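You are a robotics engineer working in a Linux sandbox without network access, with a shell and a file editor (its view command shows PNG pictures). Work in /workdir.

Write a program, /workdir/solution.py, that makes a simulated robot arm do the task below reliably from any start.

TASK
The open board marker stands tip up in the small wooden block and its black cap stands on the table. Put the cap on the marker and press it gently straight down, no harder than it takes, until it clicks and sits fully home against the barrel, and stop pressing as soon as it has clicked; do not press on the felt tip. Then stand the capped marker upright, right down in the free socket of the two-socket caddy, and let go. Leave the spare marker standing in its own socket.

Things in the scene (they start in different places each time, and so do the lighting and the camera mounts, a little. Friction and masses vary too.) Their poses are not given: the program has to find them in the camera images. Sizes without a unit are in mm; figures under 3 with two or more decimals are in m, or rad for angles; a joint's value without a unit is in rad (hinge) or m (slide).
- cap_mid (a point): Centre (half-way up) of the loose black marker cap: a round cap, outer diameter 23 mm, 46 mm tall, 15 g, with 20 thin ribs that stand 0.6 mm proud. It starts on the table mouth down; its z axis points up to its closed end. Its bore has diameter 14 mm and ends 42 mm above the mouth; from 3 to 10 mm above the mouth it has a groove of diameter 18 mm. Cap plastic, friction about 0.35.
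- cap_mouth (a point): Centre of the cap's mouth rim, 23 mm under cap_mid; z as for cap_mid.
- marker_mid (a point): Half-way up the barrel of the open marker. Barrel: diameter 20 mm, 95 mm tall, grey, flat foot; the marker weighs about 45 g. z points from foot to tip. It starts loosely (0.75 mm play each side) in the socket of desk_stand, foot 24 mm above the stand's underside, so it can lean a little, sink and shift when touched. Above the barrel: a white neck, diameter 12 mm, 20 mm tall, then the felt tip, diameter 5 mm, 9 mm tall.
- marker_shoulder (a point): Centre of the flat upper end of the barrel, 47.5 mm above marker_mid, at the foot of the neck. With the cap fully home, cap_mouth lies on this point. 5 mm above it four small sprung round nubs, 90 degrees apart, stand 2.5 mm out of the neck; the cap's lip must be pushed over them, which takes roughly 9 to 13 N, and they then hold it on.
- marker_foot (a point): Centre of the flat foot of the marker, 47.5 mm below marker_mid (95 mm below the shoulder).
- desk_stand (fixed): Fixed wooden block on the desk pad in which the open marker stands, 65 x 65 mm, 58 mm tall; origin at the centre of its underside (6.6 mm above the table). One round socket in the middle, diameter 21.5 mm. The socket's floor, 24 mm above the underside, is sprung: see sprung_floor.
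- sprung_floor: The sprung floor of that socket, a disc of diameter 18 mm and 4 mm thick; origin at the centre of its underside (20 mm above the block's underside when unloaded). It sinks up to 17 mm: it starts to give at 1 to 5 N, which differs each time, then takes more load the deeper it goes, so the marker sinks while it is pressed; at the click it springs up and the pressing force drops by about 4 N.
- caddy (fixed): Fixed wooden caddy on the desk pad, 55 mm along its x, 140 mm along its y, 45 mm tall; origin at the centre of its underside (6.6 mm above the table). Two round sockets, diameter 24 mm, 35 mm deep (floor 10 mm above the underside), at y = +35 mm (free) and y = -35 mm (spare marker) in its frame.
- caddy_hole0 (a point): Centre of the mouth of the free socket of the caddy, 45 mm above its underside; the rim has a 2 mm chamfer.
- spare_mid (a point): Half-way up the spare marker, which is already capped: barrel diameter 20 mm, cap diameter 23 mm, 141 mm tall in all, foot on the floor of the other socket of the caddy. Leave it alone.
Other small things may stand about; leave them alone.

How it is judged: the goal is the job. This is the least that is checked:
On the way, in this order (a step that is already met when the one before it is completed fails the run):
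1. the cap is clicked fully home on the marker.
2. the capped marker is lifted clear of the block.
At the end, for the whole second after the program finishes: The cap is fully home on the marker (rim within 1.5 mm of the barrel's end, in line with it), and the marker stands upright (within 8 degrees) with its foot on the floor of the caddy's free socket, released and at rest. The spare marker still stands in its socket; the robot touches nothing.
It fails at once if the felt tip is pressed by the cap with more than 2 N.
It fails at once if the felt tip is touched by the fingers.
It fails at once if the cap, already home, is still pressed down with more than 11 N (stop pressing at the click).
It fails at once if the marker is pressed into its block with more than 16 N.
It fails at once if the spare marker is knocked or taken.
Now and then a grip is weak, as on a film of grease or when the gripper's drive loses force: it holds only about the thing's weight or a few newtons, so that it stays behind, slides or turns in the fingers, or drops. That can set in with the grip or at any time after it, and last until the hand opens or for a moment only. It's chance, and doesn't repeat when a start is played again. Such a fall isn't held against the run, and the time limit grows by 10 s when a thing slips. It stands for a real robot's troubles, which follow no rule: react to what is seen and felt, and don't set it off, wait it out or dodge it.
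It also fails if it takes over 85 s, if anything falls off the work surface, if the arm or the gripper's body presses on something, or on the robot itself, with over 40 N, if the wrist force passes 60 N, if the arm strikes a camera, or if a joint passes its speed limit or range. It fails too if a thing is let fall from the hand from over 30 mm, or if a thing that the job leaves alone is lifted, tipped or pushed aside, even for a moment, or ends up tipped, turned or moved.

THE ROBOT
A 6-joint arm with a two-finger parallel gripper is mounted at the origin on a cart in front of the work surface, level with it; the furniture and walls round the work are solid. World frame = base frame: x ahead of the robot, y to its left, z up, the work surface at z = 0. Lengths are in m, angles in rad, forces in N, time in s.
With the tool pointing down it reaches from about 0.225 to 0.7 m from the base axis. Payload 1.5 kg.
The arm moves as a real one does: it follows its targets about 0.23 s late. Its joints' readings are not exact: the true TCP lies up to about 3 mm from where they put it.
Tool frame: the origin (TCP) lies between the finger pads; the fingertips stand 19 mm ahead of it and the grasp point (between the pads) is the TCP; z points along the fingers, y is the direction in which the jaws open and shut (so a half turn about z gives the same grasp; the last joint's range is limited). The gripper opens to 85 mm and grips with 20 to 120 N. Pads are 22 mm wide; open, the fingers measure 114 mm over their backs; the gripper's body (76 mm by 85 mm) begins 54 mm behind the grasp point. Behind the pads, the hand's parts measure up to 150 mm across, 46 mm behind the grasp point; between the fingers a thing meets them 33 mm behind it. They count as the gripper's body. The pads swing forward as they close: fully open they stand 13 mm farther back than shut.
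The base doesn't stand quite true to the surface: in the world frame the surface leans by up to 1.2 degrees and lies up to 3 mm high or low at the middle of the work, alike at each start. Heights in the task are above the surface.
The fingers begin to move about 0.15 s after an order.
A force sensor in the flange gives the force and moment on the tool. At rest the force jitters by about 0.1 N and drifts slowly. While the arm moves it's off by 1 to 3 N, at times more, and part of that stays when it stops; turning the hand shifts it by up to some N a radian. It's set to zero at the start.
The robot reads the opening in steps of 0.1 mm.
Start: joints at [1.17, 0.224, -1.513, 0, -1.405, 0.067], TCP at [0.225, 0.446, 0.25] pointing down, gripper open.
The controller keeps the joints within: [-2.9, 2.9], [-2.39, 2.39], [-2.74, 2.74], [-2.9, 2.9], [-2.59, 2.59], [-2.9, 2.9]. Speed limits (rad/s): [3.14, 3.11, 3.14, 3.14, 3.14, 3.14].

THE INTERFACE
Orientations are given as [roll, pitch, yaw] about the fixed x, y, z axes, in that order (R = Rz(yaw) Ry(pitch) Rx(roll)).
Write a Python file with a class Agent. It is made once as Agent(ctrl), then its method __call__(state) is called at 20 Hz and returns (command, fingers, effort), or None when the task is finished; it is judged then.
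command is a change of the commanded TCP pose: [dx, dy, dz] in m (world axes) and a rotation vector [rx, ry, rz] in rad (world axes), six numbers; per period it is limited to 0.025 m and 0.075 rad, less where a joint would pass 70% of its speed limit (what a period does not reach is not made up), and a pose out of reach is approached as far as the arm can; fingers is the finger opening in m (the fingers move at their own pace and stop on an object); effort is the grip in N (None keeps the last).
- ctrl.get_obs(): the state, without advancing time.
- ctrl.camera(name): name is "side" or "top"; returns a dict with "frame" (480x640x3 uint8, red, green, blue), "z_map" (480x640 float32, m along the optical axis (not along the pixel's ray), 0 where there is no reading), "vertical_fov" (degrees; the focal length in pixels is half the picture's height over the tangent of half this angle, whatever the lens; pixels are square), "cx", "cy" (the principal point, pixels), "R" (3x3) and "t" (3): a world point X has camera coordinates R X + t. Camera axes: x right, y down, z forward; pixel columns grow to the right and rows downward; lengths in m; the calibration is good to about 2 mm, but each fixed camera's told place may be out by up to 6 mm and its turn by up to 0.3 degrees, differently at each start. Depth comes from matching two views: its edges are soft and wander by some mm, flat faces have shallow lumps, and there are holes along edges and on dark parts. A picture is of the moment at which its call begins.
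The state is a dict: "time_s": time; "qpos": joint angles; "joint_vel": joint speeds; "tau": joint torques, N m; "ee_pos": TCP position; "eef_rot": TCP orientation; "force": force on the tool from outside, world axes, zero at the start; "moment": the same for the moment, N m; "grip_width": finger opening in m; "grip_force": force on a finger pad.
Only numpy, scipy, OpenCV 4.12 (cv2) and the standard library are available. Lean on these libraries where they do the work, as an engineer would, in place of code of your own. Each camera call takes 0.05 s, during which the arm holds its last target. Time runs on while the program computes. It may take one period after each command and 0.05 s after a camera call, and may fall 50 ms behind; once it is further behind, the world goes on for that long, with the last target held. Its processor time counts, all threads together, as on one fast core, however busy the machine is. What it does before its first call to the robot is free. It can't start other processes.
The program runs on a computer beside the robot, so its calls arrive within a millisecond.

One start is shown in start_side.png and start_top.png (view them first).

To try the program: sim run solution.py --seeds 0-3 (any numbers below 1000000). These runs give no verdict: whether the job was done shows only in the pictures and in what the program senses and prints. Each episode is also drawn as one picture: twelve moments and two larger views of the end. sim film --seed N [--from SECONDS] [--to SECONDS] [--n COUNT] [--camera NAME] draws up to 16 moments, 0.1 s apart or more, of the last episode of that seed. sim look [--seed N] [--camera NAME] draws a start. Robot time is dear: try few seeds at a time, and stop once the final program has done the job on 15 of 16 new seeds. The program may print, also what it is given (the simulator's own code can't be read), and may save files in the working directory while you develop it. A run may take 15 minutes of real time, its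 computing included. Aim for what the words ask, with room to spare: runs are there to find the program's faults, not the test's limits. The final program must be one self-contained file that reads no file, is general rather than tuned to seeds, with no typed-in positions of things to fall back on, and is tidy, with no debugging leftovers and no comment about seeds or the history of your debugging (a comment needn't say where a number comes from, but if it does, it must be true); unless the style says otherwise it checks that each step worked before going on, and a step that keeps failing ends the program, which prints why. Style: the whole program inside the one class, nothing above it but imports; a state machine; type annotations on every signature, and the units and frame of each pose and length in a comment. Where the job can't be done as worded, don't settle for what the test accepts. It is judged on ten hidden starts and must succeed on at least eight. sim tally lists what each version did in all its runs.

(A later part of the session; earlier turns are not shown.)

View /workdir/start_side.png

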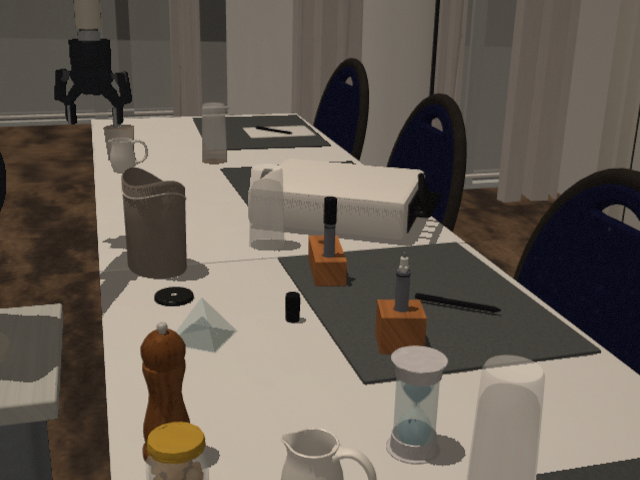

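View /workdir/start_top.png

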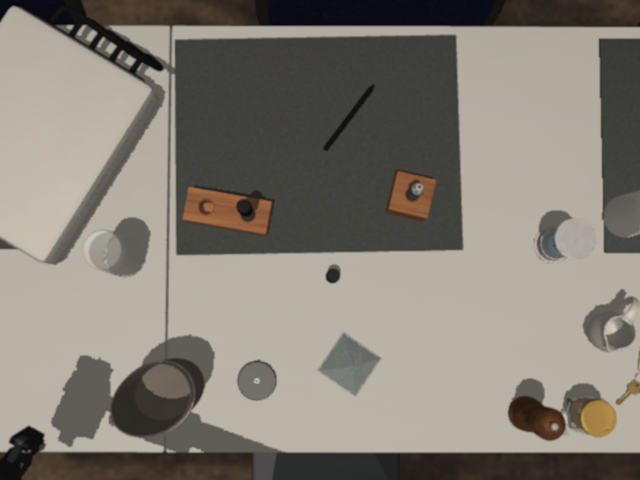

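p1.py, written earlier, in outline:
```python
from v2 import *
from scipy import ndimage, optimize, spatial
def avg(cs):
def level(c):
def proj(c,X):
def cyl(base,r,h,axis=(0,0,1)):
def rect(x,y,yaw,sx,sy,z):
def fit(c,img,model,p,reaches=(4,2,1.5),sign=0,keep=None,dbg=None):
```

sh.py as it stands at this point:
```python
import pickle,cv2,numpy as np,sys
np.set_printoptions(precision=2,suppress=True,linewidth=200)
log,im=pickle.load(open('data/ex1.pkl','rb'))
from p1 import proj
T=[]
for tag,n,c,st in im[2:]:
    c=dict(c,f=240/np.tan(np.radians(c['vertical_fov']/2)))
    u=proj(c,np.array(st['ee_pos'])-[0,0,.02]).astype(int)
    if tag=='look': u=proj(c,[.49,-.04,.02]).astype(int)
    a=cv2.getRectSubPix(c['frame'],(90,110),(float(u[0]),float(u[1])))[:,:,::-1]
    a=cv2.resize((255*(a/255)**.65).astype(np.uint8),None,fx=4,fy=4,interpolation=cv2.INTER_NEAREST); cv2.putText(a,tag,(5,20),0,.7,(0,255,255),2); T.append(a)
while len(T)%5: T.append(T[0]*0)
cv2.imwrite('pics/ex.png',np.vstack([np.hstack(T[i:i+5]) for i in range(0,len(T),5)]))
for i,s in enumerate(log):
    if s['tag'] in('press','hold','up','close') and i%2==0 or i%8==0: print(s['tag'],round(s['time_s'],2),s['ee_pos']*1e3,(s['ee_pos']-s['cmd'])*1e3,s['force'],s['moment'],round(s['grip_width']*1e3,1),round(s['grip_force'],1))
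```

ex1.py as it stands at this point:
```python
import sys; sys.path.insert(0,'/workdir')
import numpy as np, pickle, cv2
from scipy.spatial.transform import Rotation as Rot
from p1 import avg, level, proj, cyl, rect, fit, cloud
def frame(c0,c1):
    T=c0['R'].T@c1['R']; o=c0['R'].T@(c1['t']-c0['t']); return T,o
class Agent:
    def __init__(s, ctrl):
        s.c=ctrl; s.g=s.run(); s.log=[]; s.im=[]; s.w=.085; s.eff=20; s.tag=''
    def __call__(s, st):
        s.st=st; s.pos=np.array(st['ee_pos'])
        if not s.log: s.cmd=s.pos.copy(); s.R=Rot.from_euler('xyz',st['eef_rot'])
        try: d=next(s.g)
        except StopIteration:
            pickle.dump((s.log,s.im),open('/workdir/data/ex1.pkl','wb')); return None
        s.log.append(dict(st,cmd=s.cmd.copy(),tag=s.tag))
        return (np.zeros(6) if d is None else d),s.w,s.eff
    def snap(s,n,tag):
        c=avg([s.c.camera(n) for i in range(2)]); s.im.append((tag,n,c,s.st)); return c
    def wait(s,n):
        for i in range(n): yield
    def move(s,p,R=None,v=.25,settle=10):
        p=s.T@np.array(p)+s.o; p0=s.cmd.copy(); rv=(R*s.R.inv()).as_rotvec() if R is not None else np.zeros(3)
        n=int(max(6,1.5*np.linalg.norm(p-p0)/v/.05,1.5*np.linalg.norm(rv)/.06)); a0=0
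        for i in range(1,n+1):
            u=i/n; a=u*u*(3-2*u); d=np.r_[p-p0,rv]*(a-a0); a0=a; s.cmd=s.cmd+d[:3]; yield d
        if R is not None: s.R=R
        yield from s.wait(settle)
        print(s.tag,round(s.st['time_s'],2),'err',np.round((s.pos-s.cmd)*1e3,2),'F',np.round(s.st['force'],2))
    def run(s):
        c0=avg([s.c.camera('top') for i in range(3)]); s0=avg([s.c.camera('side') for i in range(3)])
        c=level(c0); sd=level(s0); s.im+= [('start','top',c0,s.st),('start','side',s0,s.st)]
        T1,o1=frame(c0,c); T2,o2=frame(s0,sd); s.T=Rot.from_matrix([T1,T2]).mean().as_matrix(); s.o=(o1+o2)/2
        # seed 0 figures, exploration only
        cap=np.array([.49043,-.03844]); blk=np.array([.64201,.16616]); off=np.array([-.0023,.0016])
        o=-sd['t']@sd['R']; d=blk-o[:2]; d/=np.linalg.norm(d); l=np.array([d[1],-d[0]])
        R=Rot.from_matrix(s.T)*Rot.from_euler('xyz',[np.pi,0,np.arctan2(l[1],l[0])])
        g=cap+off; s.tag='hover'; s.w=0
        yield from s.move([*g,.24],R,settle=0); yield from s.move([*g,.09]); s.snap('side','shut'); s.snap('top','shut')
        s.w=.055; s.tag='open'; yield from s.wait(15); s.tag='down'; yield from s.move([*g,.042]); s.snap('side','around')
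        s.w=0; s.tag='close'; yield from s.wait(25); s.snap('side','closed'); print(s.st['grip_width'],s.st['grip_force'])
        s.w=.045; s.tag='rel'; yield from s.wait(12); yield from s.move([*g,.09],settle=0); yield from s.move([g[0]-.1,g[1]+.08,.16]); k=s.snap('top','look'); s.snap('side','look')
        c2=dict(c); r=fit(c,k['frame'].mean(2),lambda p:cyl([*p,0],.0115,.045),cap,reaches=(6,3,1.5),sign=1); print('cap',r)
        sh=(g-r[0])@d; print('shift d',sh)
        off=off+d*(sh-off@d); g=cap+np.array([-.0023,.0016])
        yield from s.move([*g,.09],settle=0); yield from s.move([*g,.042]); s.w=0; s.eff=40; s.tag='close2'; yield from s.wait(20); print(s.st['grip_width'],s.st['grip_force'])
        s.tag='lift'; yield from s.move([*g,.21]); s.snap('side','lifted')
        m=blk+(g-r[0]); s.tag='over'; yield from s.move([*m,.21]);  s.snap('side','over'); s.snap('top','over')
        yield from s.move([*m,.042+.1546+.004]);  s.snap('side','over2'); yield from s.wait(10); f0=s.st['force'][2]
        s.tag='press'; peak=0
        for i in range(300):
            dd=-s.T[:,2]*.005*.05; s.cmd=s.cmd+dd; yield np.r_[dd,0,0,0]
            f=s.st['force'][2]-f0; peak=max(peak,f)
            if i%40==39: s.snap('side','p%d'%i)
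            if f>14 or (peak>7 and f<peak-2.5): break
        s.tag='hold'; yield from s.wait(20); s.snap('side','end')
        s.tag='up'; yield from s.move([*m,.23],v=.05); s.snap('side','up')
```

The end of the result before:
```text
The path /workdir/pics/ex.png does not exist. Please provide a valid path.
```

```bash
cd /workdir; sed -i "s|s.im.append((tag,n,c,s.st)); return c|s.im.append((tag,n,dict(c,frame=c['frame'].astype(np.uint8),z_map=c['z_map'].astype(np.float16)),s.st)); return c|; s|s.im+= \[.*|s.im+=[0,0]|; s|pickle.dump((s.log,s.im),open('/workdir/data/ex1.pkl','wb'))|pickle.dump((s.log,len(s.im)),open('/workdir/data/ex1.pkl','wb')); [pickle.dump(m,open(f'/workdir/data/ex1_{i}.pkl','wb')) for i,m in enumerate(s.im)]|" ex1.py
sed -i "s|^from p1|im=[pickle.load(open(f'data/ex1_{i}.pkl','rb')) for i in range(im)]\nfrom p1|" sh.py;  time sim run ex1.py --seeds 0 | tail -3; python3 sh.py
```

View /workdir/pics/ex.png

View /workdir/pics/film_9_0.png

```text
    up 30.7 err [0.12 0.09 0.47] F [ 7.14 -8.18 -1.1 ]
seed 0 drawn, picture: /workdir/pics/film_10_0.png
1 run
hover 0.0 [225.36 446.06 249.72] [-0.18  0.33  0.01] [0. 0. 0.] [-0. -0.  0.] 85.4 0.0
hover 0.7 [228.06 442.74 251.07] [-10.64  21.41   1.96] [-1.11  0.67 -0.31] [ 0.04  0.01 -0.  ] 51.6 0.0
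hover 1.1 [248.36 404.9  249.57] [-20.35  39.24   1.83] [ 0.66  0.29 -0.68] [ 0.01 -0.02 -0.01] 0.0 0.0
hover 1.5 [282.66 341.65 248.08] [-27.31  52.51   2.21] [ 2.31  1.26 -0.33] [ 0.01 -0.06 -0.02] 0.0 0.0
hover 1.9 [326.09 261.17 246.21] [-30.74  58.96   2.48] [ 4.3  -2.28 -0.2 ] [-0.08 -0.13 -0.02] 0.0 0.0
hover 2.3 [372.78 173.48 244.6 ] [-30.93  58.21   3.01] [ 4.97 -1.6   0.61] [-0.1  -0.17 -0.05] 0.0 0.0
hover 2.7 [415.11  88.5  241.93] [-29.86  49.75   2.22] [ 5.78 -4.26 -1.72] [-0.21 -0.2  -0.07] 0.0 0.0
hover 3.1 [453.23  18.28 240.46] [-21.75  35.2    2.11] [ 7.26 -5.78  0.22] [-0.25 -0.22 -0.09] 0.0 0.0
hover 3.5 [480.76 -27.5  238.87] [-7.38 13.82  1.12] [ 6.79 -7.2  -0.81] [-0.28 -0.21 -0.09] 0.0 0.0
hover 3.9 [489.55 -40.69 233.55] [ 1.28 -0.15 51.15] [ 6.91 -8.73  0.28] [-0.3  -0.24 -0.1 ] 0.0 0.0
hover 4.3 [490.26 -40.68 151.34] [ 2.05 -1.93 57.83] [ 7.19 -8.76 -0.48] [-0.31 -0.23 -0.11] 0.0 0.0
hover 4.7 [488.74 -40.66  92.26] [ 0.54 -2.02  4.49] [ 6.15 -8.62 -0.05] [-0.31 -0.21 -0.09] 0.0 0.0
open 5.3 [488.41 -38.45  88.48] [0.21 0.18 0.71] [ 6.29 -8.58 -0.32] [-0.31 -0.22 -0.1 ] 0.0 0.0
open 5.7 [488.34 -38.43  88.36] [0.14 0.2  0.58] [ 6.   -8.6  -0.24] [-0.32 -0.21 -0.1 ] 54.8 0.0
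down 6.1 [489.12 -38.47  85.83] [ 0.96 -0.73 42.49] [ 6.59 -7.39  0.73] [-0.29 -0.21 -0.09] 54.9 0.0
down 6.5 [487.78 -37.44  42.28] [-0.38  0.23  2.49] [ 5.81 -8.4  -0.2 ] [-0.3  -0.21 -0.1 ] 54.9 0.0
close 6.7 [488.57 -37.43  41.12] [0.41 0.23 1.34] [ 6.55 -7.83 -0.01] [-0.28 -0.22 -0.09] 54.9 0.0
close 6.9 [488.42 -37.43  40.6 ] [0.26 0.24 0.82] [ 5.83 -7.88  0.19] [-0.28 -0.21 -0.09] 54.9 0.0
close 7.0 [488.38 -37.43  40.49] [0.22 0.24 0.71] [ 5.9  -7.5  -0.35] [-0.28 -0.2  -0.09] 49.2 0.0
close 7.1 [488.34 -37.43  40.42] [0.18 0.24 0.64] [ 5.89 -7.56 -0.26] [-0.28 -0.2  -0.09] 34.3 0.0
close 7.2 [488.39 -37.43  40.46] [0.23 0.24 0.68] [ 6.07 -7.26  4.82] [-0.25 -0.23 -0.1 ] 22.2 21.1
close 7.3 [488.39 -37.43  40.47] [0.23 0.24 0.68] [ 6.45 -7.38  4.31] [-0.26 -0.25 -0.1 ] 22.2 21.0
close 7.4 [488.4  -37.44  40.47] [0.24 0.23 0.68] [ 6.43 -7.52  4.35] [-0.26 -0.25 -0.1 ] 22.2 21.0
close 7.5 [488.39 -37.43  40.46] [0.22 0.24 0.68] [ 6.48 -7.62  4.34] [-0.26 -0.25 -0.09] 22.2 21.0
close 7.6 [488.4  -37.44  40.47] [0.24 0.23 0.68] [ 6.39 -7.5   4.36] [-0.25 -0.25 -0.1 ] 22.2 21.0
close 7.7 [488.4  -37.43  40.47] [0.23 0.23 0.69] [ 6.4  -7.5   4.38] [-0.26 -0.24 -0.09] 22.2 21.0
close 7.8 [488.39 -37.45  40.46] [0.23 0.22 0.68] [ 6.6  -7.32  4.27] [-0.26 -0.25 -0.09] 22.2 21.0
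close 7.9 [488.39 -37.44  40.47] [0.23 0.23 0.69] [ 6.38 -7.33  4.19] [-0.25 -0.25 -0.1 ] 22.2 21.0
close 8.0 [488.39 -37.43  40.46] [0.23 0.24 0.68] [ 6.51 -7.3   4.31] [-0.25 -0.25 -0.1 ] 22.2 21.0
rel 8.3 [488.4  -37.44  40.47] [0.23 0.23 0.69] [ 6.66 -7.36  4.15] [-0.25 -0.25 -0.09] 22.2 21.0
rel 8.7 [487.79 -37.41  39.78] [-0.37  0.26 -0.  ] [ 6.52 -7.82 -0.25] [-0.29 -0.21 -0.1 ] 45.0 0.0
rel 9.1 [483.41 -37.13  56.68] [ -0.97  -1.5  -33.83] [ 5.62 -8.55 -1.21] [-0.31 -0.21 -0.1 ] 45.0 0.0
rel 9.5 [470.25 -21.9  102.94] [ 45.12 -32.85 -30.06] [ 6.43 -8.29 -0.7 ] [-0.31 -0.25 -0.11] 45.0 0.0
rel 9.9 [409.5   26.99 148.28] [ 21.25 -12.95 -11.16] [ 5.33 -7.51 -0.16] [-0.28 -0.2  -0.1 ] 45.0 0.0
rel 10.3 [389.5   40.03 159.66] [1.25 0.09 0.22] [ 7.04 -8.97 -0.18] [-0.32 -0.24 -0.11] 45.0 0.0
rel 10.9 [389.34  37.37 156.53] [-35.8   26.42  23.54] [ 6.11 -8.09 -0.49] [-0.28 -0.14 -0.1 ] 45.0 0.0
rel 11.3 [444.9   -4.57 118.1 ] [-39.48  31.06  27.59] [ 5.57 -8.95  0.42] [-0.29 -0.22 -0.1 ] 45.0 0.0
rel 11.7 [485.27 -35.85  82.36] [-2.9   1.81 42.58] [ 6.23 -9.04  0.8 ] [-0.31 -0.23 -0.1 ] 45.0 0.0
rel 12.1 [489.14 -37.74  42.99] [ 0.97 -0.07  3.21] [ 6.45 -8.5  -0.47] [-0.31 -0.21 -0.1 ] 45.0 0.0
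close2 12.5 [488.51 -37.54  40.68] [0.35 0.13 0.9 ] [ 6.66 -7.85  0.05] [-0.3  -0.22 -0.1 ] 31.8 0.0
close2 12.9 [488.58 -37.54  40.71] [0.42 0.13 0.93] [ 6.74 -7.57  9.36] [-0.23 -0.23 -0.1 ] 21.6 38.9
lift 13.3 [488.58 -37.54  40.71] [ 0.41  0.23 -3.77] [ 6.66 -7.9   8.97] [-0.24 -0.23 -0.11] 21.6 38.9
lift 13.7 [484.18 -37.77  60.72] [ -4.05   1.58 -63.05] [ 6.3  -8.72 -1.65] [-0.31 -0.21 -0.1 ] 21.6 39.1
lift 14.1 [487.12 -38.98 150.62] [ -1.17   1.98 -52.42] [ 6.09 -7.73  1.29] [-0.31 -0.23 -0.11] 21.6 39.1
lift 14.5 [487.89 -39.72 203.37] [-0.4   1.33 -4.37] [ 6.56 -7.79  0.26] [-0.29 -0.22 -0.1 ] 21.6 39.1
over 15.0 [488.38 -40.72 208.06] [-7.26 -9.51  0.12] [ 6.27 -8.41 -1.22] [-0.31 -0.21 -0.09] 21.6 39.1
over 15.4 [509.16 -15.03 210.53] [-32.34 -45.29   1.39] [ 6.19 -8.9  -0.11] [-0.33 -0.19 -0.1 ] 21.6 39.1
over 15.8 [562.05  55.71 211.91] [-38.21 -53.3    1.23] [ 6.69 -7.88 -0.52] [-0.32 -0.21 -0.1 ] 21.6 39.1
over 16.2 [616.29 129.15 213.01] [-21.24 -29.79   1.36] [ 6.22 -8.98 -1.02] [-0.29 -0.22 -0.09] 21.6 39.1
over 16.6 [638.56 160.34 212.2 ] [-0.89 -1.18  0.49] [ 6.5  -8.12 -0.47] [-0.28 -0.23 -0.1 ] 21.6 39.1
over 17.2 [639.56 161.56 212.28] [ 0.12 -0.1   7.54] [ 6.53 -8.62 -0.64] [-0.31 -0.22 -0.11] 21.6 39.1
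over 17.6 [639.65 161.82 204.56] [0.21 0.1  2.25] [ 5.88 -8.31 -2.08] [-0.32 -0.19 -0.1 ] 21.6 39.1
over 18.1 [639.6  161.82 202.95] [0.16 0.11 0.64] [ 6.28 -8.03 -0.68] [-0.29 -0.22 -0.09] 21.6 39.1
press 18.5 [639.6  161.81 202.85] [0.16 0.08 1.05] [ 6.17 -8.29 -0.6 ] [-0.3 -0.2 -0.1] 21.6 39.1
press 18.6 [639.6  161.81 202.82] [0.16 0.08 1.52] [ 6.02 -8.1  -0.51] [-0.29 -0.22 -0.1 ] 21.6 39.1
press 18.7 [639.62 161.82 202.62] [0.18 0.07 1.81] [ 6.32 -8.15 -0.86] [-0.3  -0.2  -0.09] 21.6 39.1
press 18.8 [639.61 161.8  202.28] [0.17 0.05 1.98] [ 6.04 -7.87 -0.97] [-0.29 -0.2  -0.09] 21.6 39.1
press 18.9 [639.62 161.81 201.92] [0.18 0.05 2.11] [ 6.62 -8.42 -0.89] [-0.31 -0.23 -0.11] 21.6 39.1
press 19.0 [639.63 161.82 201.54] [0.19 0.04 2.24] [ 6.44 -9.01 -0.74] [-0.31 -0.22 -0.1 ] 21.6 39.1
press 19.1 [639.65 161.82 201.1 ] [0.21 0.04 2.29] [ 6.9  -8.54 -0.29] [-0.31 -0.23 -0.11] 21.6 39.1
press 19.2 [639.6  161.81 200.11] [0.16 0.01 1.8 ] [ 6.33 -8.06 -0.39] [-0.28 -0.22 -0.09] 21.6 39.1
press 19.3 [639.57 161.8  199.49] [ 0.14 -0.    1.68] [ 6.18 -7.94 -0.65] [-0.29 -0.22 -0.1 ] 21.6 39.1
press 19.4 [639.61 161.8  199.11] [ 0.17 -0.01  1.8 ] [ 6.07 -8.52 -1.03] [-0.3  -0.21 -0.09] 21.6 39.1
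press 19.5 [639.62 161.81 198.69] [ 0.18 -0.01  1.88] [ 6.47 -8.03 -0.59] [-0.3  -0.22 -0.1 ] 21.6 39.1
press 19.6 [639.62 161.81 198.21] [ 0.18 -0.02  1.9 ] [ 7.11 -7.6  -0.44] [-0.28 -0.24 -0.1 ] 21.6 39.1
press 19.7 [639.61 161.82 197.71] [ 0.18 -0.03  1.9 ] [ 6.82 -7.92 -0.23] [-0.29 -0.23 -0.1 ] 21.6 39.1
press 19.8 [639.62 161.82 197.22] [ 0.19 -0.04  1.91] [ 6.7  -7.63  0.09] [-0.29 -0.24 -0.09] 21.6 39.1
press 19.9 [639.62 161.81 196.72] [ 0.19 -0.05  1.92] [ 6.3  -8.   -0.08] [-0.28 -0.23 -0.09] 21.6 39.1
press 20.0 [639.63 161.8  196.23] [ 0.19 -0.07  1.92] [ 6.67 -7.8   0.12] [-0.28 -0.23 -0.1 ] 21.6 39.1
press 20.1 [639.63 161.81 195.73] [ 0.19 -0.07  1.92] [ 6.63 -7.82  0.12] [-0.27 -0.24 -0.1 ] 21.6 39.1
press 20.2 [639.53 162.19 195.22] [0.1  0.29 1.91] [ 6.73 -7.9   0.12] [-0.27 -0.22 -0.1 ] 21.6 39.1
press 20.3 [639.51 162.3  194.73] [0.08 0.4  1.92] [ 6.51 -8.06 -0.04] [-0.3  -0.22 -0.1 ] 21.6 39.1
press 20.4 [639.51 162.3  194.23] [0.08 0.39 1.92] [ 6.49 -8.54 -0.05] [-0.31 -0.23 -0.11] 21.6 39.1
press 20.6 [639.5  162.29 193.27] [0.07 0.37 1.46] [ 7.4  -8.42 -0.32] [-0.3  -0.24 -0.11] 21.6 39.1
press 20.7 [639.51 162.3  192.99] [0.08 0.36 1.68] [ 7.33 -8.24 -0.69] [-0.3  -0.24 -0.1 ] 21.6 39.1
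press 20.8 [639.54 162.3  192.66] [0.1  0.36 1.85] [ 7.01 -8.31 -0.21] [-0.29 -0.23 -0.1 ] 21.6 39.1
press 20.9 [639.52 162.3  192.2 ] [0.09 0.35 1.89] [ 6.73 -8.38 -0.53] [-0.3  -0.23 -0.1 ] 21.6 39.1
press 21.0 [639.52 162.3  191.71] [0.09 0.34 1.9 ] [ 6.4  -8.3  -0.16] [-0.3  -0.22 -0.1 ] 21.6 39.1
press 21.1 [639.52 162.3  191.22] [0.09 0.32 1.91] [ 6.63 -8.17 -0.07] [-0.3  -0.22 -0.1 ] 21.6 39.1
press 21.2 [639.52 162.3  190.72] [0.09 0.32 1.91] [ 6.42 -8.14  0.22] [-0.29 -0.22 -0.1 ] 21.6 39.1
press 21.3 [639.45 162.53 190.2 ] [0.02 0.54 1.89] [ 6.15 -7.45 -0.22] [-0.28 -0.21 -0.09] 21.6 39.1
press 21.4 [639.45 162.54 189.69] [0.02 0.54 1.88] [ 6.56 -7.6   0.29] [-0.28 -0.22 -0.09] 21.6 39.1
press 21.5 [639.45 162.54 189.2 ] [0.02 0.53 1.89] [ 6.42 -7.55 -0.37] [-0.28 -0.22 -0.1 ] 21.6 39.1
press 21.6 [639.46 162.54 188.7 ] [0.03 0.51 1.89] [ 6.88 -7.86 -0.45] [-0.29 -0.22 -0.1 ] 21.6 39.1
press 21.7 [639.45 162.54 188.19] [0.02 0.51 1.88] [ 6.42 -7.96 -0.81] [-0.29 -0.22 -0.1 ] 21.6 39.1
press 21.8 [639.46 162.54 187.7 ] [0.03 0.49 1.89] [ 6.96 -7.47 -0.5 ] [-0.27 -0.23 -0.11] 21.6 39.1
press 21.9 [639.46 162.54 187.2 ] [0.03 0.49 1.89] [ 6.7  -7.81 -0.14] [-0.28 -0.23 -0.1 ] 21.6 39.1
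press 22.0 [639.46 162.54 186.7 ] [0.04 0.48 1.89] [ 6.3  -7.71  0.01] [-0.29 -0.22 -0.1 ] 21.6 39.1
press 22.1 [639.46 162.55 186.2 ] [0.04 0.47 1.89] [ 6.35 -8.    0.13] [-0.28 -0.22 -0.1 ] 21.6 39.1
press 22.2 [639.47 162.54 185.7 ] [0.04 0.46 1.89] [ 6.52 -7.9  -0.52] [-0.29 -0.22 -0.11] 21.6 39.1
press 22.3 [639.47 162.54 185.2 ] [0.04 0.44 1.89] [ 6.5  -7.65 -0.36] [-0.28 -0.22 -0.1 ] 21.6 39.1
press 22.4 [639.47 162.54 184.7 ] [0.05 0.44 1.89] [ 6.33 -7.51 -0.23] [-0.27 -0.22 -0.09] 21.6 39.1
press 22.5 [639.47 162.54 184.2 ] [0.05 0.43 1.89] [ 6.64 -7.77 -0.24] [-0.28 -0.23 -0.1 ] 21.6 39.1
press 22.7 [639.47 162.53 183.23] [0.04 0.41 1.42] [ 6.68 -8.11 -0.73] [-0.3  -0.23 -0.1 ] 21.6 39.1
press 22.8 [639.47 162.54 182.94] [0.05 0.4  1.63] [ 6.86 -7.85 -0.69] [-0.29 -0.22 -0.1 ] 21.6 39.1
press 22.9 [639.5  162.55 182.63] [0.08 0.4  1.82] [ 6.77 -7.71 -0.37] [-0.27 -0.23 -0.1 ] 21.6 39.1
press 23.0 [639.49 162.54 182.17] [0.06 0.39 1.86] [ 6.55 -8.53 -0.03] [-0.31 -0.23 -0.11] 21.6 39.1
press 23.1 [639.48 162.54 181.68] [0.06 0.38 1.87] [ 6.57 -8.54 -0.04] [-0.32 -0.23 -0.11] 21.6 39.1
press 23.2 [639.49 162.53 181.18] [0.06 0.36 1.87] [ 5.95 -8.2  -0.32] [-0.3  -0.21 -0.1 ] 21.6 39.1
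press 23.3 [639.48 162.54 180.69] [0.06 0.36 1.88] [ 6.36 -8.06 -0.11] [-0.29 -0.22 -0.1 ] 21.6 39.1
press 23.4 [639.49 162.54 180.2 ] [0.07 0.34 1.89] [ 6.4  -8.2  -0.24] [-0.3  -0.22 -0.1 ] 21.6 39.1
press 23.5 [639.5  162.54 179.7 ] [0.08 0.33 1.89] [ 6.39 -7.84 -0.31] [-0.29 -0.21 -0.1 ] 21.6 39.1
press 23.6 [639.5  162.54 179.2 ] [0.08 0.33 1.89] [ 6.84 -8.48 -0.36] [-0.31 -0.23 -0.1 ] 21.6 39.1
press 23.7 [639.5  162.54 178.71] [0.08 0.31 1.9 ] [ 5.98 -8.77  0.51] [-0.31 -0.21 -0.1 ] 21.6 39.1
press 23.8 [639.55 162.54 178.34] [0.13 0.31 2.03] [ 6.39 -8.7   0.55] [-0.32 -0.19 -0.1 ] 21.6 39.2
press 23.9 [639.56 162.56 177.89] [0.14 0.31 2.08] [ 6.41 -8.54  0.59] [-0.32 -0.2  -0.1 ] 21.6 39.2
press 24.0 [639.57 162.56 177.39] [0.15 0.3  2.08] [ 6.01 -8.65  0.6 ] [-0.31 -0.18 -0.1 ] 21.6 39.2
press 24.1 [639.55 162.54 176.88] [0.13 0.28 2.07] [ 6.6  -8.58  0.8 ] [-0.33 -0.18 -0.1 ] 21.6 39.3
press 24.2 [639.56 162.54 176.4 ] [0.14 0.27 2.08] [ 6.76 -8.75  1.58] [-0.33 -0.18 -0.1 ] 21.6 39.3
press 24.3 [639.55 162.54 175.88] [0.14 0.25 2.07] [ 6.82 -8.95  1.78] [-0.34 -0.16 -0.11] 21.6 39.3
press 24.4 [639.56 162.55 175.39] [0.15 0.25 2.07] [ 6.61 -9.11  2.53] [-0.34 -0.17 -0.1 ] 21.6 39.4
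press 24.5 [639.58 162.55 174.89] [0.16 0.25 2.08] [ 6.   -9.02  2.71] [-0.33 -0.15 -0.1 ] 21.6 39.4
press 24.6 [639.6  162.55 174.39] [0.18 0.24 2.08] [ 6.27 -8.12  3.43] [-0.3  -0.16 -0.09] 21.6 39.4
press 24.8 [639.6  162.55 173.45] [0.18 0.22 1.63] [ 5.55 -7.57  4.01] [-0.29 -0.14 -0.09] 21.6 39.4
press 24.9 [639.6  162.54 173.15] [0.19 0.21 1.84] [ 5.56 -8.14  4.08] [-0.3  -0.14 -0.09] 21.6 39.5
press 25.0 [639.61 162.55 172.81] [0.2 0.2 2. ] [ 5.7  -8.35  4.23] [-0.31 -0.15 -0.1 ] 21.6 39.5
press 25.1 [639.61 162.54 172.36] [0.2  0.19 2.05] [ 5.69 -8.38  4.34] [-0.3  -0.13 -0.1 ] 21.6 39.5
press 25.2 [639.6  162.54 171.88] [0.19 0.18 2.07] [ 5.86 -8.27  4.62] [-0.3  -0.12 -0.09] 21.6 39.5
press 25.3 [639.6  162.54 171.41] [0.19 0.17 2.09] [ 5.74 -8.42  5.05] [-0.3  -0.12 -0.09] 21.6 39.6
press 25.4 [639.63 162.54 170.96] [0.21 0.15 2.15] [ 6.18 -8.55  5.41] [-0.31 -0.14 -0.1 ] 21.6 39.6
press 25.5 [639.66 162.56 170.55] [0.24 0.16 2.24] [ 6.06 -8.22  5.97] [-0.31 -0.12 -0.09] 21.6 39.7
press 25.6 [639.69 162.56 170.13] [0.28 0.16 2.32] [ 6.16 -8.83  6.28] [-0.31 -0.13 -0.1 ] 21.6 39.7
press 25.7 [639.74 162.57 169.71] [0.32 0.16 2.4 ] [ 5.89 -8.78  7.12] [-0.31 -0.14 -0.1 ] 21.6 39.7
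press 25.8 [639.77 162.58 169.29] [0.36 0.15 2.47] [ 5.69 -8.58  7.32] [-0.3  -0.13 -0.09] 21.6 39.7
press 25.9 [639.8  162.59 168.86] [0.39 0.15 2.54] [ 5.84 -8.39  7.52] [-0.31 -0.13 -0.09] 21.6 39.8
press 26.0 [639.83 162.59 168.45] [0.42 0.14 2.63] [ 6.02 -8.55  8.4 ] [-0.3  -0.13 -0.09] 21.6 39.8
press 26.1 [639.87 162.6  168.01] [0.45 0.14 2.7 ] [ 6.13 -8.6   8.93] [-0.31 -0.13 -0.1 ] 21.6 39.8
press 26.2 [639.9  162.61 167.6 ] [0.49 0.15 2.78] [ 5.71 -9.12  8.36] [-0.32 -0.12 -0.1 ] 21.6 39.8
press 26.3 [639.93 162.62 167.18] [0.52 0.15 2.86] [ 5.98 -8.71  8.08] [-0.32 -0.11 -0.09] 21.6 39.9
press 26.4 [639.97 162.63 166.76] [0.56 0.14 2.94] [ 5.6  -9.11  8.76] [-0.32 -0.1  -0.08] 21.6 39.9
press 26.5 [640.   162.63 166.34] [0.59 0.13 3.02] [ 5.34 -9.02  9.37] [-0.33 -0.09 -0.09] 21.6 39.9
press 26.6 [640.04 162.64 165.92] [0.63 0.13 3.1 ] [ 5.23 -9.24  9.37] [-0.34 -0.08 -0.09] 21.6 40.0
press 26.7 [640.07 162.65 165.51] [0.66 0.14 3.19] [ 5.33 -8.87  9.35] [-0.34 -0.07 -0.08] 21.6 40.0
press 26.9 [640.12 162.66 164.69] [0.71 0.14 2.87] [ 5.35 -9.58 10.05] [-0.35 -0.08 -0.1 ] 21.6 40.0
hold 27.0 [640.06 162.66 164.11] [0.65 0.13 2.54] [ 6.49 -8.19  5.04] [-0.3  -0.17 -0.09] 21.6 39.8
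hold 27.1 [639.6  162.53 163.11] [0.19 0.   1.55] [ 6.83 -8.4   5.76] [-0.28 -0.18 -0.1 ] 21.6 39.8
hold 27.2 [639.79 162.57 162.84] [0.38 0.04 1.27] [ 6.25 -8.64  6.36] [-0.31 -0.14 -0.1 ] 21.6 39.9
hold 27.3 [639.81 162.59 162.78] [0.4  0.05 1.21] [ 6.67 -8.48  6.14] [-0.32 -0.13 -0.1 ] 21.6 39.9
hold 27.4 [639.82 162.58 162.74] [0.41 0.05 1.18] [ 6.69 -8.53  6.29] [-0.3  -0.15 -0.1 ] 21.6 39.9
hold 27.5 [639.82 162.58 162.73] [0.41 0.05 1.17] [ 6.65 -8.32  6.29] [-0.3  -0.15 -0.1 ] 21.6 39.9
hold 27.6 [639.82 162.58 162.72] [0.41 0.05 1.16] [ 6.59 -8.53  6.4 ] [-0.31 -0.14 -0.11] 21.6 39.9
hold 27.7 [639.82 162.58 162.72] [0.41 0.05 1.16] [ 6.61 -8.54  6.35] [-0.3  -0.14 -0.1 ] 21.6 39.9
hold 27.8 [639.82 162.58 162.72] [0.41 0.05 1.16] [ 6.58 -8.39  6.4 ] [-0.3  -0.14 -0.1 ] 21.6 39.9
hold 27.9 [639.82 162.58 162.71] [0.41 0.05 1.15] [ 6.41 -8.5   6.41] [-0.31 -0.14 -0.1 ] 21.6 39.9
up 28.0 [639.82 162.58 162.72] [0.41 0.06 1.04] [ 6.51 -8.38  6.39] [-0.3  -0.14 -0.1 ] 21.6 39.9
up 28.2 [639.82 162.58 162.72] [0.41 0.07 0.13] [ 6.49 -8.39  6.2 ] [-0.3  -0.14 -0.1 ] 21.6 39.9
up 28.3 [639.82 162.58 162.72] [ 0.41  0.1  -1.59] [ 6.53 -8.26  6.39] [-0.31 -0.14 -0.1 ] 21.6 39.9
up 28.4 [639.82 162.58 162.72] [ 0.41  0.16 -4.04] [ 6.5  -8.38  6.39] [-0.3  -0.14 -0.1 ] 21.6 39.9
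up 28.5 [639.82 162.59 162.72] [ 0.4   0.22 -7.13] [ 6.53 -8.57  6.32] [-0.31 -0.14 -0.11] 21.6 39.9
up 28.6 [639.82 162.58 162.72] [  0.4    0.29 -10.76] [ 6.89 -8.25  6.33] [-0.3  -0.15 -0.1 ] 21.6 39.9
up 28.7 [638.9  162.33 163.09] [ -0.52   0.12 -14.48] [ 7.54 -7.45  6.31] [-0.17 -0.37 -0.11] 21.6 39.8
up 28.8 [638.76 162.29 165.02] [ -0.67   0.17 -17.  ] [ 7.21 -7.57  4.63] [-0.17 -0.38 -0.1 ] 21.6 39.7
up 28.9 [638.26 162.14 167.59] [ -1.16   0.12 -19.15] [ 6.83 -8.58  2.27] [-0.23 -0.37 -0.1 ] 21.6 39.5
up 29.0 [638.07 162.1  172.77] [ -1.37   0.18 -18.87] [ 7.33 -8.57 -0.62] [-0.31 -0.23 -0.1 ] 21.6 39.2
up 29.1 [638.54 162.26 179.69] [ -0.9    0.44 -16.94] [ 7.14 -8.64 -0.66] [-0.34 -0.22 -0.11] 21.6 39.2
up 29.2 [639.06 162.42 186.6 ] [ -0.38   0.7  -15.03] [ 6.45 -9.06 -1.11] [-0.3  -0.22 -0.09] 21.6 39.2
up 29.3 [639.27 162.49 192.62] [ -0.17   0.87 -13.91] [ 6.02 -8.65 -0.76] [-0.31 -0.23 -0.11] 21.6 39.2
up 29.4 [639.34 162.52 198.08] [ -0.11   0.99 -13.17] [ 5.92 -8.52 -1.25] [-0.31 -0.21 -0.1 ] 21.6 39.2
up 29.5 [639.37 162.54 203.29] [ -0.09   1.1  -12.41] [ 5.83 -7.64 -0.85] [-0.31 -0.2  -0.09] 21.6 39.2
up 29.6 [639.38 162.55 208.27] [ -0.08   1.19 -11.51] [ 5.69 -8.09 -2.33] [-0.32 -0.21 -0.1 ] 21.6 39.2
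up 29.7 [639.38 162.55 212.97] [ -0.08   1.26 -10.45] [ 7.51 -8.42 -2.28] [-0.31 -0.23 -0.11] 21.6 39.2
up 29.8 [639.44 162.3  217.35] [-0.02  1.08 -9.15] [ 6.29 -7.22 -0.9 ] [-0.28 -0.23 -0.09] 21.6 39.2
up 29.9 [639.43 162.3  221.28] [-0.03  1.13 -7.68] [ 6.33 -7.53 -1.98] [-0.29 -0.2  -0.09] 21.6 39.2
up 30.0 [639.41 162.3  224.71] [-0.05  1.16 -5.97] [ 6.58 -8.01 -1.6 ] [-0.29 -0.22 -0.1 ] 21.6 39.2
up 30.1 [639.48 161.99 227.56] [ 0.01  0.87 -4.02] [ 6.23 -8.74 -0.49] [-0.3  -0.22 -0.1 ] 21.6 39.2
up 30.2 [639.58 161.52 229.72] [ 0.12  0.4  -1.98] [ 6.54 -8.06 -1.06] [-0.28 -0.22 -0.1 ] 21.6 39.2
up 30.3 [639.63 161.3  231.14] [ 0.17  0.18 -0.56] [ 7.   -8.18 -1.02] [-0.3  -0.23 -0.1 ] 21.6 39.2
up 30.4 [639.62 161.22 231.8 ] [0.15 0.1  0.1 ] [ 7.15 -8.1  -1.24] [-0.3  -0.24 -0.11] 21.6 39.2
up 30.5 [639.59 161.21 232.03] [0.12 0.09 0.33] [ 7.3  -8.15 -1.24] [-0.29 -0.24 -0.11] 21.6 39.2
up 30.6 [639.57 161.21 232.13] [0.11 0.09 0.43] [ 7.3  -8.45 -0.95] [-0.3  -0.25 -0.11] 21.6 39.2

real	0m48.272s
user	0m0.034s
sys	0m0.007s
```

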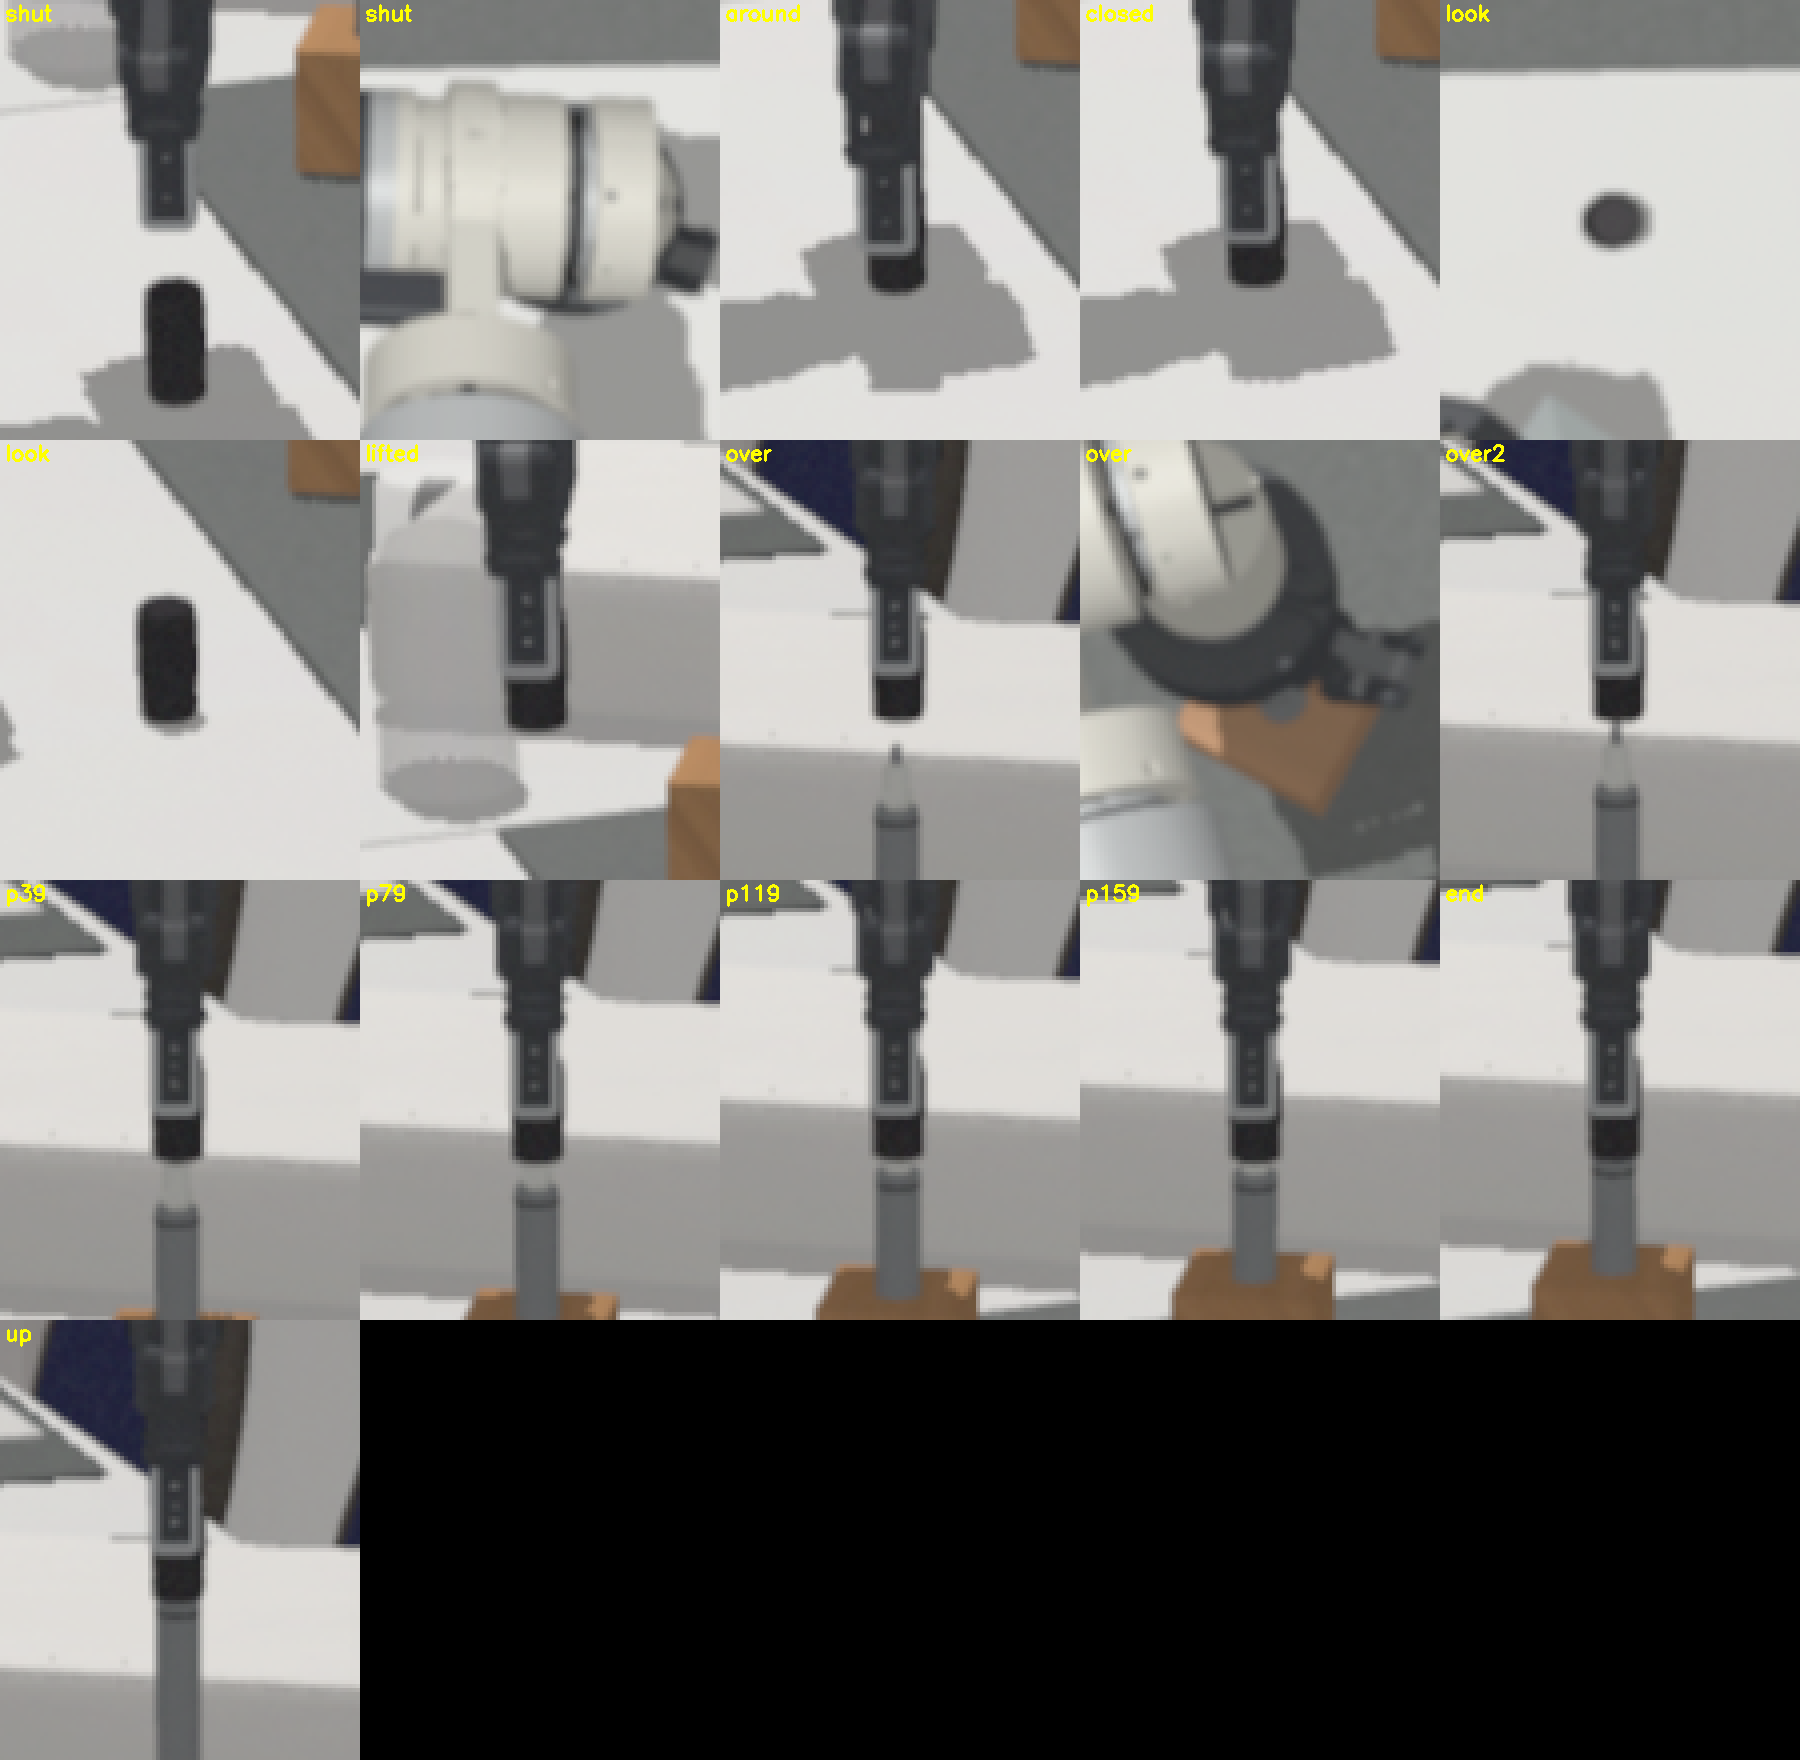

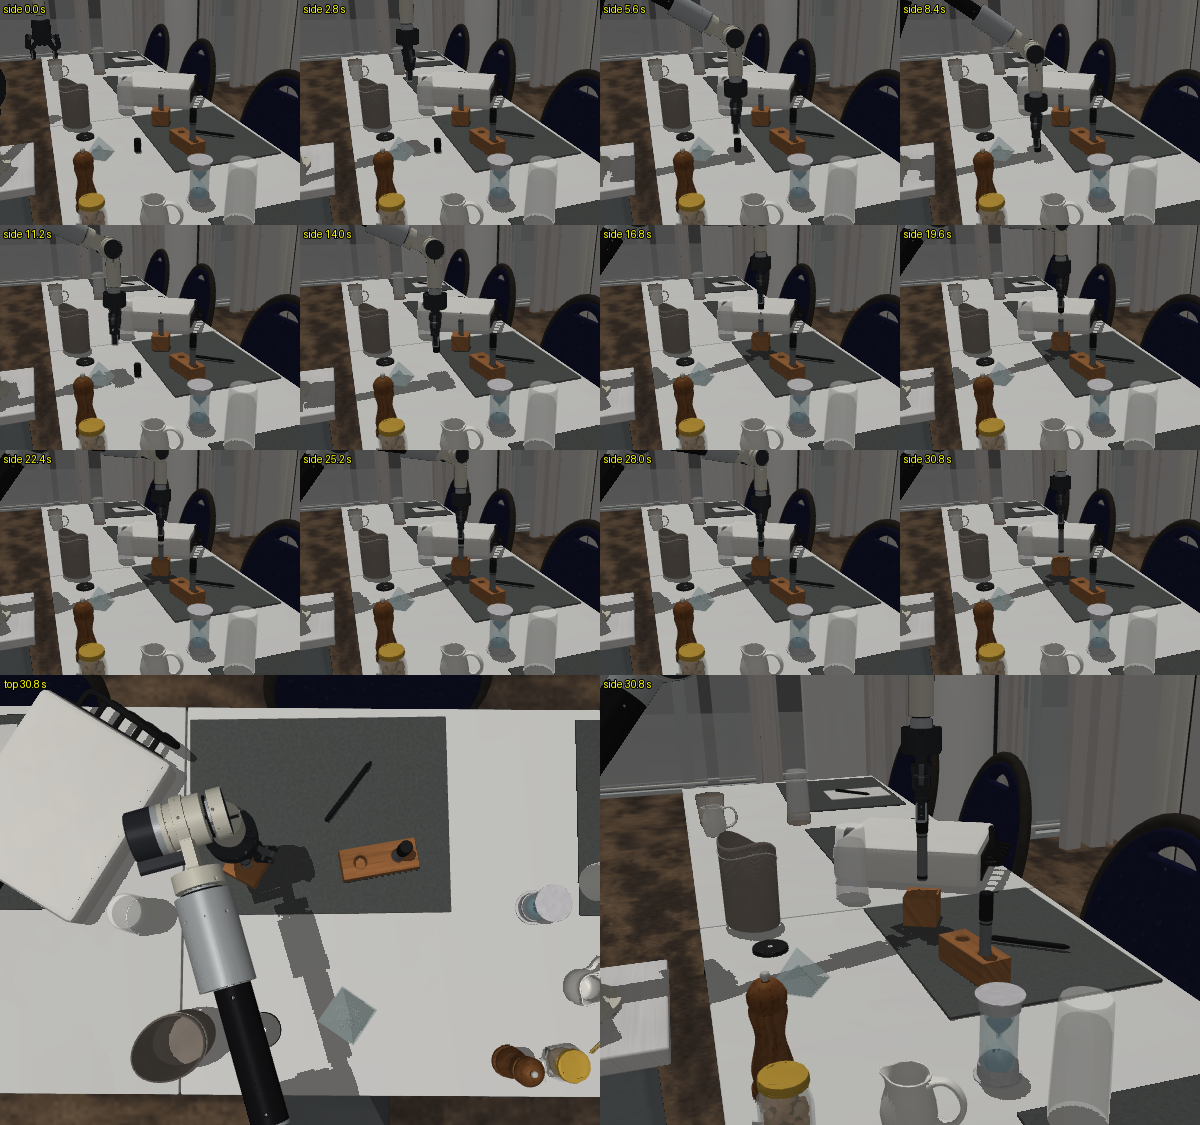

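```bash
cd /workdir; cat > k.py <<'E'
import pickle,numpy as np
log,_=pickle.load(open('data/ex1.pkl','rb'))
q=np.array([s['qpos'] for s in log]); p=np.array([s['ee_pos'] for s in log]); r=np.hypot(p[:,0],p[:,1]); z=p[:,2]
print(q[::60].round(2))
a=q[:,1]; b=q[:,1]-q[:,2]; c=b-q[:,4]; print(c[::100])
A=np.r_[np.c_[np.sin(a),np.sin(b),np.cos(b),np.sin(c),np.ones(len(a)),0*a],np.c_[np.cos(a),np.cos(b),-np.sin(b),np.cos(c),0*a,np.ones(len(a))]]
x,res,*_=np.linalg.lstsq(A,np.r_[r,z],rcond=None); print(x,np.sqrt(res/len(A)))
L=x[0]+np.hypot(x[1],x[2])
for h in(.04,.15,.2,.23,.25,.3): print(h,x[4]+np.sqrt(L*L-(h+x[3]-x[5])**2))
E
python3 k.py
cat > p2.py <<'E'
from p1 import *
def patch(c,img,o,a,b,sa,sb):
    uv=proj(c,o+sa[None,:,None]*a+sb[:,None,None]*b).astype(np.float32); return cv2.remap(img,uv[...,0],uv[...,1],cv2.INTER_CUBIC)
Z=np.array([0,0,1.]); ims=[]
for i,d in enumerate(D):
    c=level(avg(d['top'])); s=level(avg(d['side'])); W=cloud(c); F=c['frame']; H=W[...,2]
    wood=(F[...,0]>1.5*F[...,2])&(F[...,0]-F[...,2]>30)&(H>.04)&(H<.075)&(c['z_map']>0)
    n,lab,st,_=cv2.connectedComponentsWithStats(wood.astype(np.uint8))
    for k in range(1,n):
        if st[k,4]<500: continue
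        P=W[lab==k]; (x,y),(a,b),ang=cv2.minAreaRect((P[:,:2]*1000).astype(np.float32)); yaw=np.radians(ang)
        if abs(a-65)<8 and abs(b-65)<8: blk=np.r_[fit(c,np.ascontiguousarray(F[...,0]),lambda p:rect(*p,.065,.065,.0646),[x/1e3,y/1e3,yaw])[0][:2],0]
    m=(H>.035)&(H<.056)&(c['z_map']>0)&(F.max(2)<90)&~wood
    n,lab,st,_=cv2.connectedComponentsWithStats(m.astype(np.uint8))
    for k in range(1,n):
        P=W[lab==k]
        if 50<st[k,4]<220 and abs(st[k,2]-st[k,3])<4 and .35<P[:,0].mean()<.55 and abs(P[:,1].mean())<.2:
            r=fit(c,F.mean(2),lambda p:cyl([*p,0],.012,.045),P.mean(0)[:2],sign=1)
            u=proj(s,[*r[0],.023]).astype(int); G=s['frame'].mean(2); win=G[u[1]-30:u[1]+30,u[0]-20:u[0]+20]<70; yy,xx=np.nonzero(win)
            uv=np.array([xx.mean()-20,yy.mean()-30])+u; ray=np.array([(uv[0]-s['cx'])/s['f'],(uv[1]-s['cy'])/s['f'],1])@s['R']; o=-s['t']@s['R']; p0=o+ray*(.023-o[2])/ray[2]
            r2=fit(s,G,lambda p:cyl([*p,0],.012,.045),p0[:2],sign=1); sh=np.r_[r2[0]-r[0],0]
    s['t']=s['t']+s['R']@sh; o=-s['t']@s['R']; dd=blk-o; dd[2]=0; dd/=np.linalg.norm(dd); l=np.cross(dd,Z)
    sa=np.arange(-.03,.03001,.00025)
    ims.append(patch(s,s['frame'],blk,l,Z,sa,np.arange(.18,.04,-.00025)))
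    out=[]
    for (z0,z1,rad) in ((.072,.095,.01),(.095,.118,.01),(.132,.142,.0055),(.146,.152,.002)):
        p=patch(s,G,blk,l,Z,sa,np.arange(z0,z1,.001)); g=abs(np.gradient(ndimage.gaussian_filter1d(p,2,axis=1),axis=1)).mean(0)*4
        e=[]
        for sg in(-1,1):
            w=abs(sa-sg*rad)<min(.003,rad); j=np.argmax(g*w); e+=[sa[j]*1e3,g[j]]
        out.append('%.2f w%.1f (%.0f %.0f)'%((e[0]+e[2])/2,e[2]-e[0],e[1],e[3]))
    print(i,' | '.join(out))
cv2.imwrite('pics/p.png',np.clip(255*(np.clip(np.hstack(ims),0,255)[:,:,::-1]/255)**.7,0,255).astype(np.uint8))
E
python3 p2.py
```

View /workdir/pics/p.png

```text
[[ 1.17  0.22 -1.51  0.   -1.4   0.07]
 [ 0.04  0.14 -1.63  0.02 -1.36  0.26]
 [-0.02  0.43 -1.78  0.02 -0.93  0.29]
 [ 0.07  0.17 -1.88  0.02 -1.08  0.38]
 [-0.02  0.43 -1.78  0.02 -0.93  0.29]
 [ 0.21  0.52 -1.22  0.02 -1.4   0.53]
 [ 0.29  0.71 -0.95  0.02 -1.47  0.61]
 [ 0.29  0.72 -0.98  0.02 -1.43  0.61]
 [ 0.29  0.73 -1.    0.02 -1.4   0.61]
 [ 0.29  0.73 -1.01  0.02 -1.4   0.61]]
[3.14281602 3.14170709 3.144038   3.13481915 3.13563565 3.13353489]
[0.35690315 0.42590491 0.00098187 0.27798506 0.00055559 0.25086896] [0.0001707]
0.04 0.780482290745537
0.15 0.7630646831752433
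0.2 0.7496941002207128
0.23 0.7399347496317934
0.25 0.7326736800898062
0.3 0.711741422395089
0 -0.75 w20.0 (19 18) | -0.50 w20.0 (25 21) | -0.75 w13.0 (6 5) | -0.62 w4.8 (34 37)
1 0.88 w20.3 (10 5) | 0.88 w19.8 (8 3) | 0.88 w11.3 (11 18) | -0.37 w7.3 (11 14)
2 -0.75 w20.5 (17 22) | -0.75 w20.5 (26 25) | -1.12 w12.8 (12 11) | -0.87 w5.3 (32 34)
3 0.25 w20.0 (10 12) | 0.25 w20.0 (10 11) | 0.38 w11.3 (10 11) | 0.00 w5.0 (7 12)
4 -2.25 w20.5 (15 18) | -2.25 w20.0 (22 24) | -1.87 w12.8 (10 13) | -1.87 w4.3 (37 38)
5 0.00 w19.5 (21 21) | -0.12 w19.3 (21 17) | -0.50 w10.0 (13 17) | 0.25 w5.0 (18 17)
6 1.25 w19.5 (18 24) | 1.00 w19.5 (20 23) | 1.13 w11.3 (12 8) | 1.00 w5.0 (22 25)
7 0.00 w20.0 (15 16) | -0.12 w20.3 (15 15) | 1.38 w13.8 (18 11) | -0.12 w5.3 (32 23)
```

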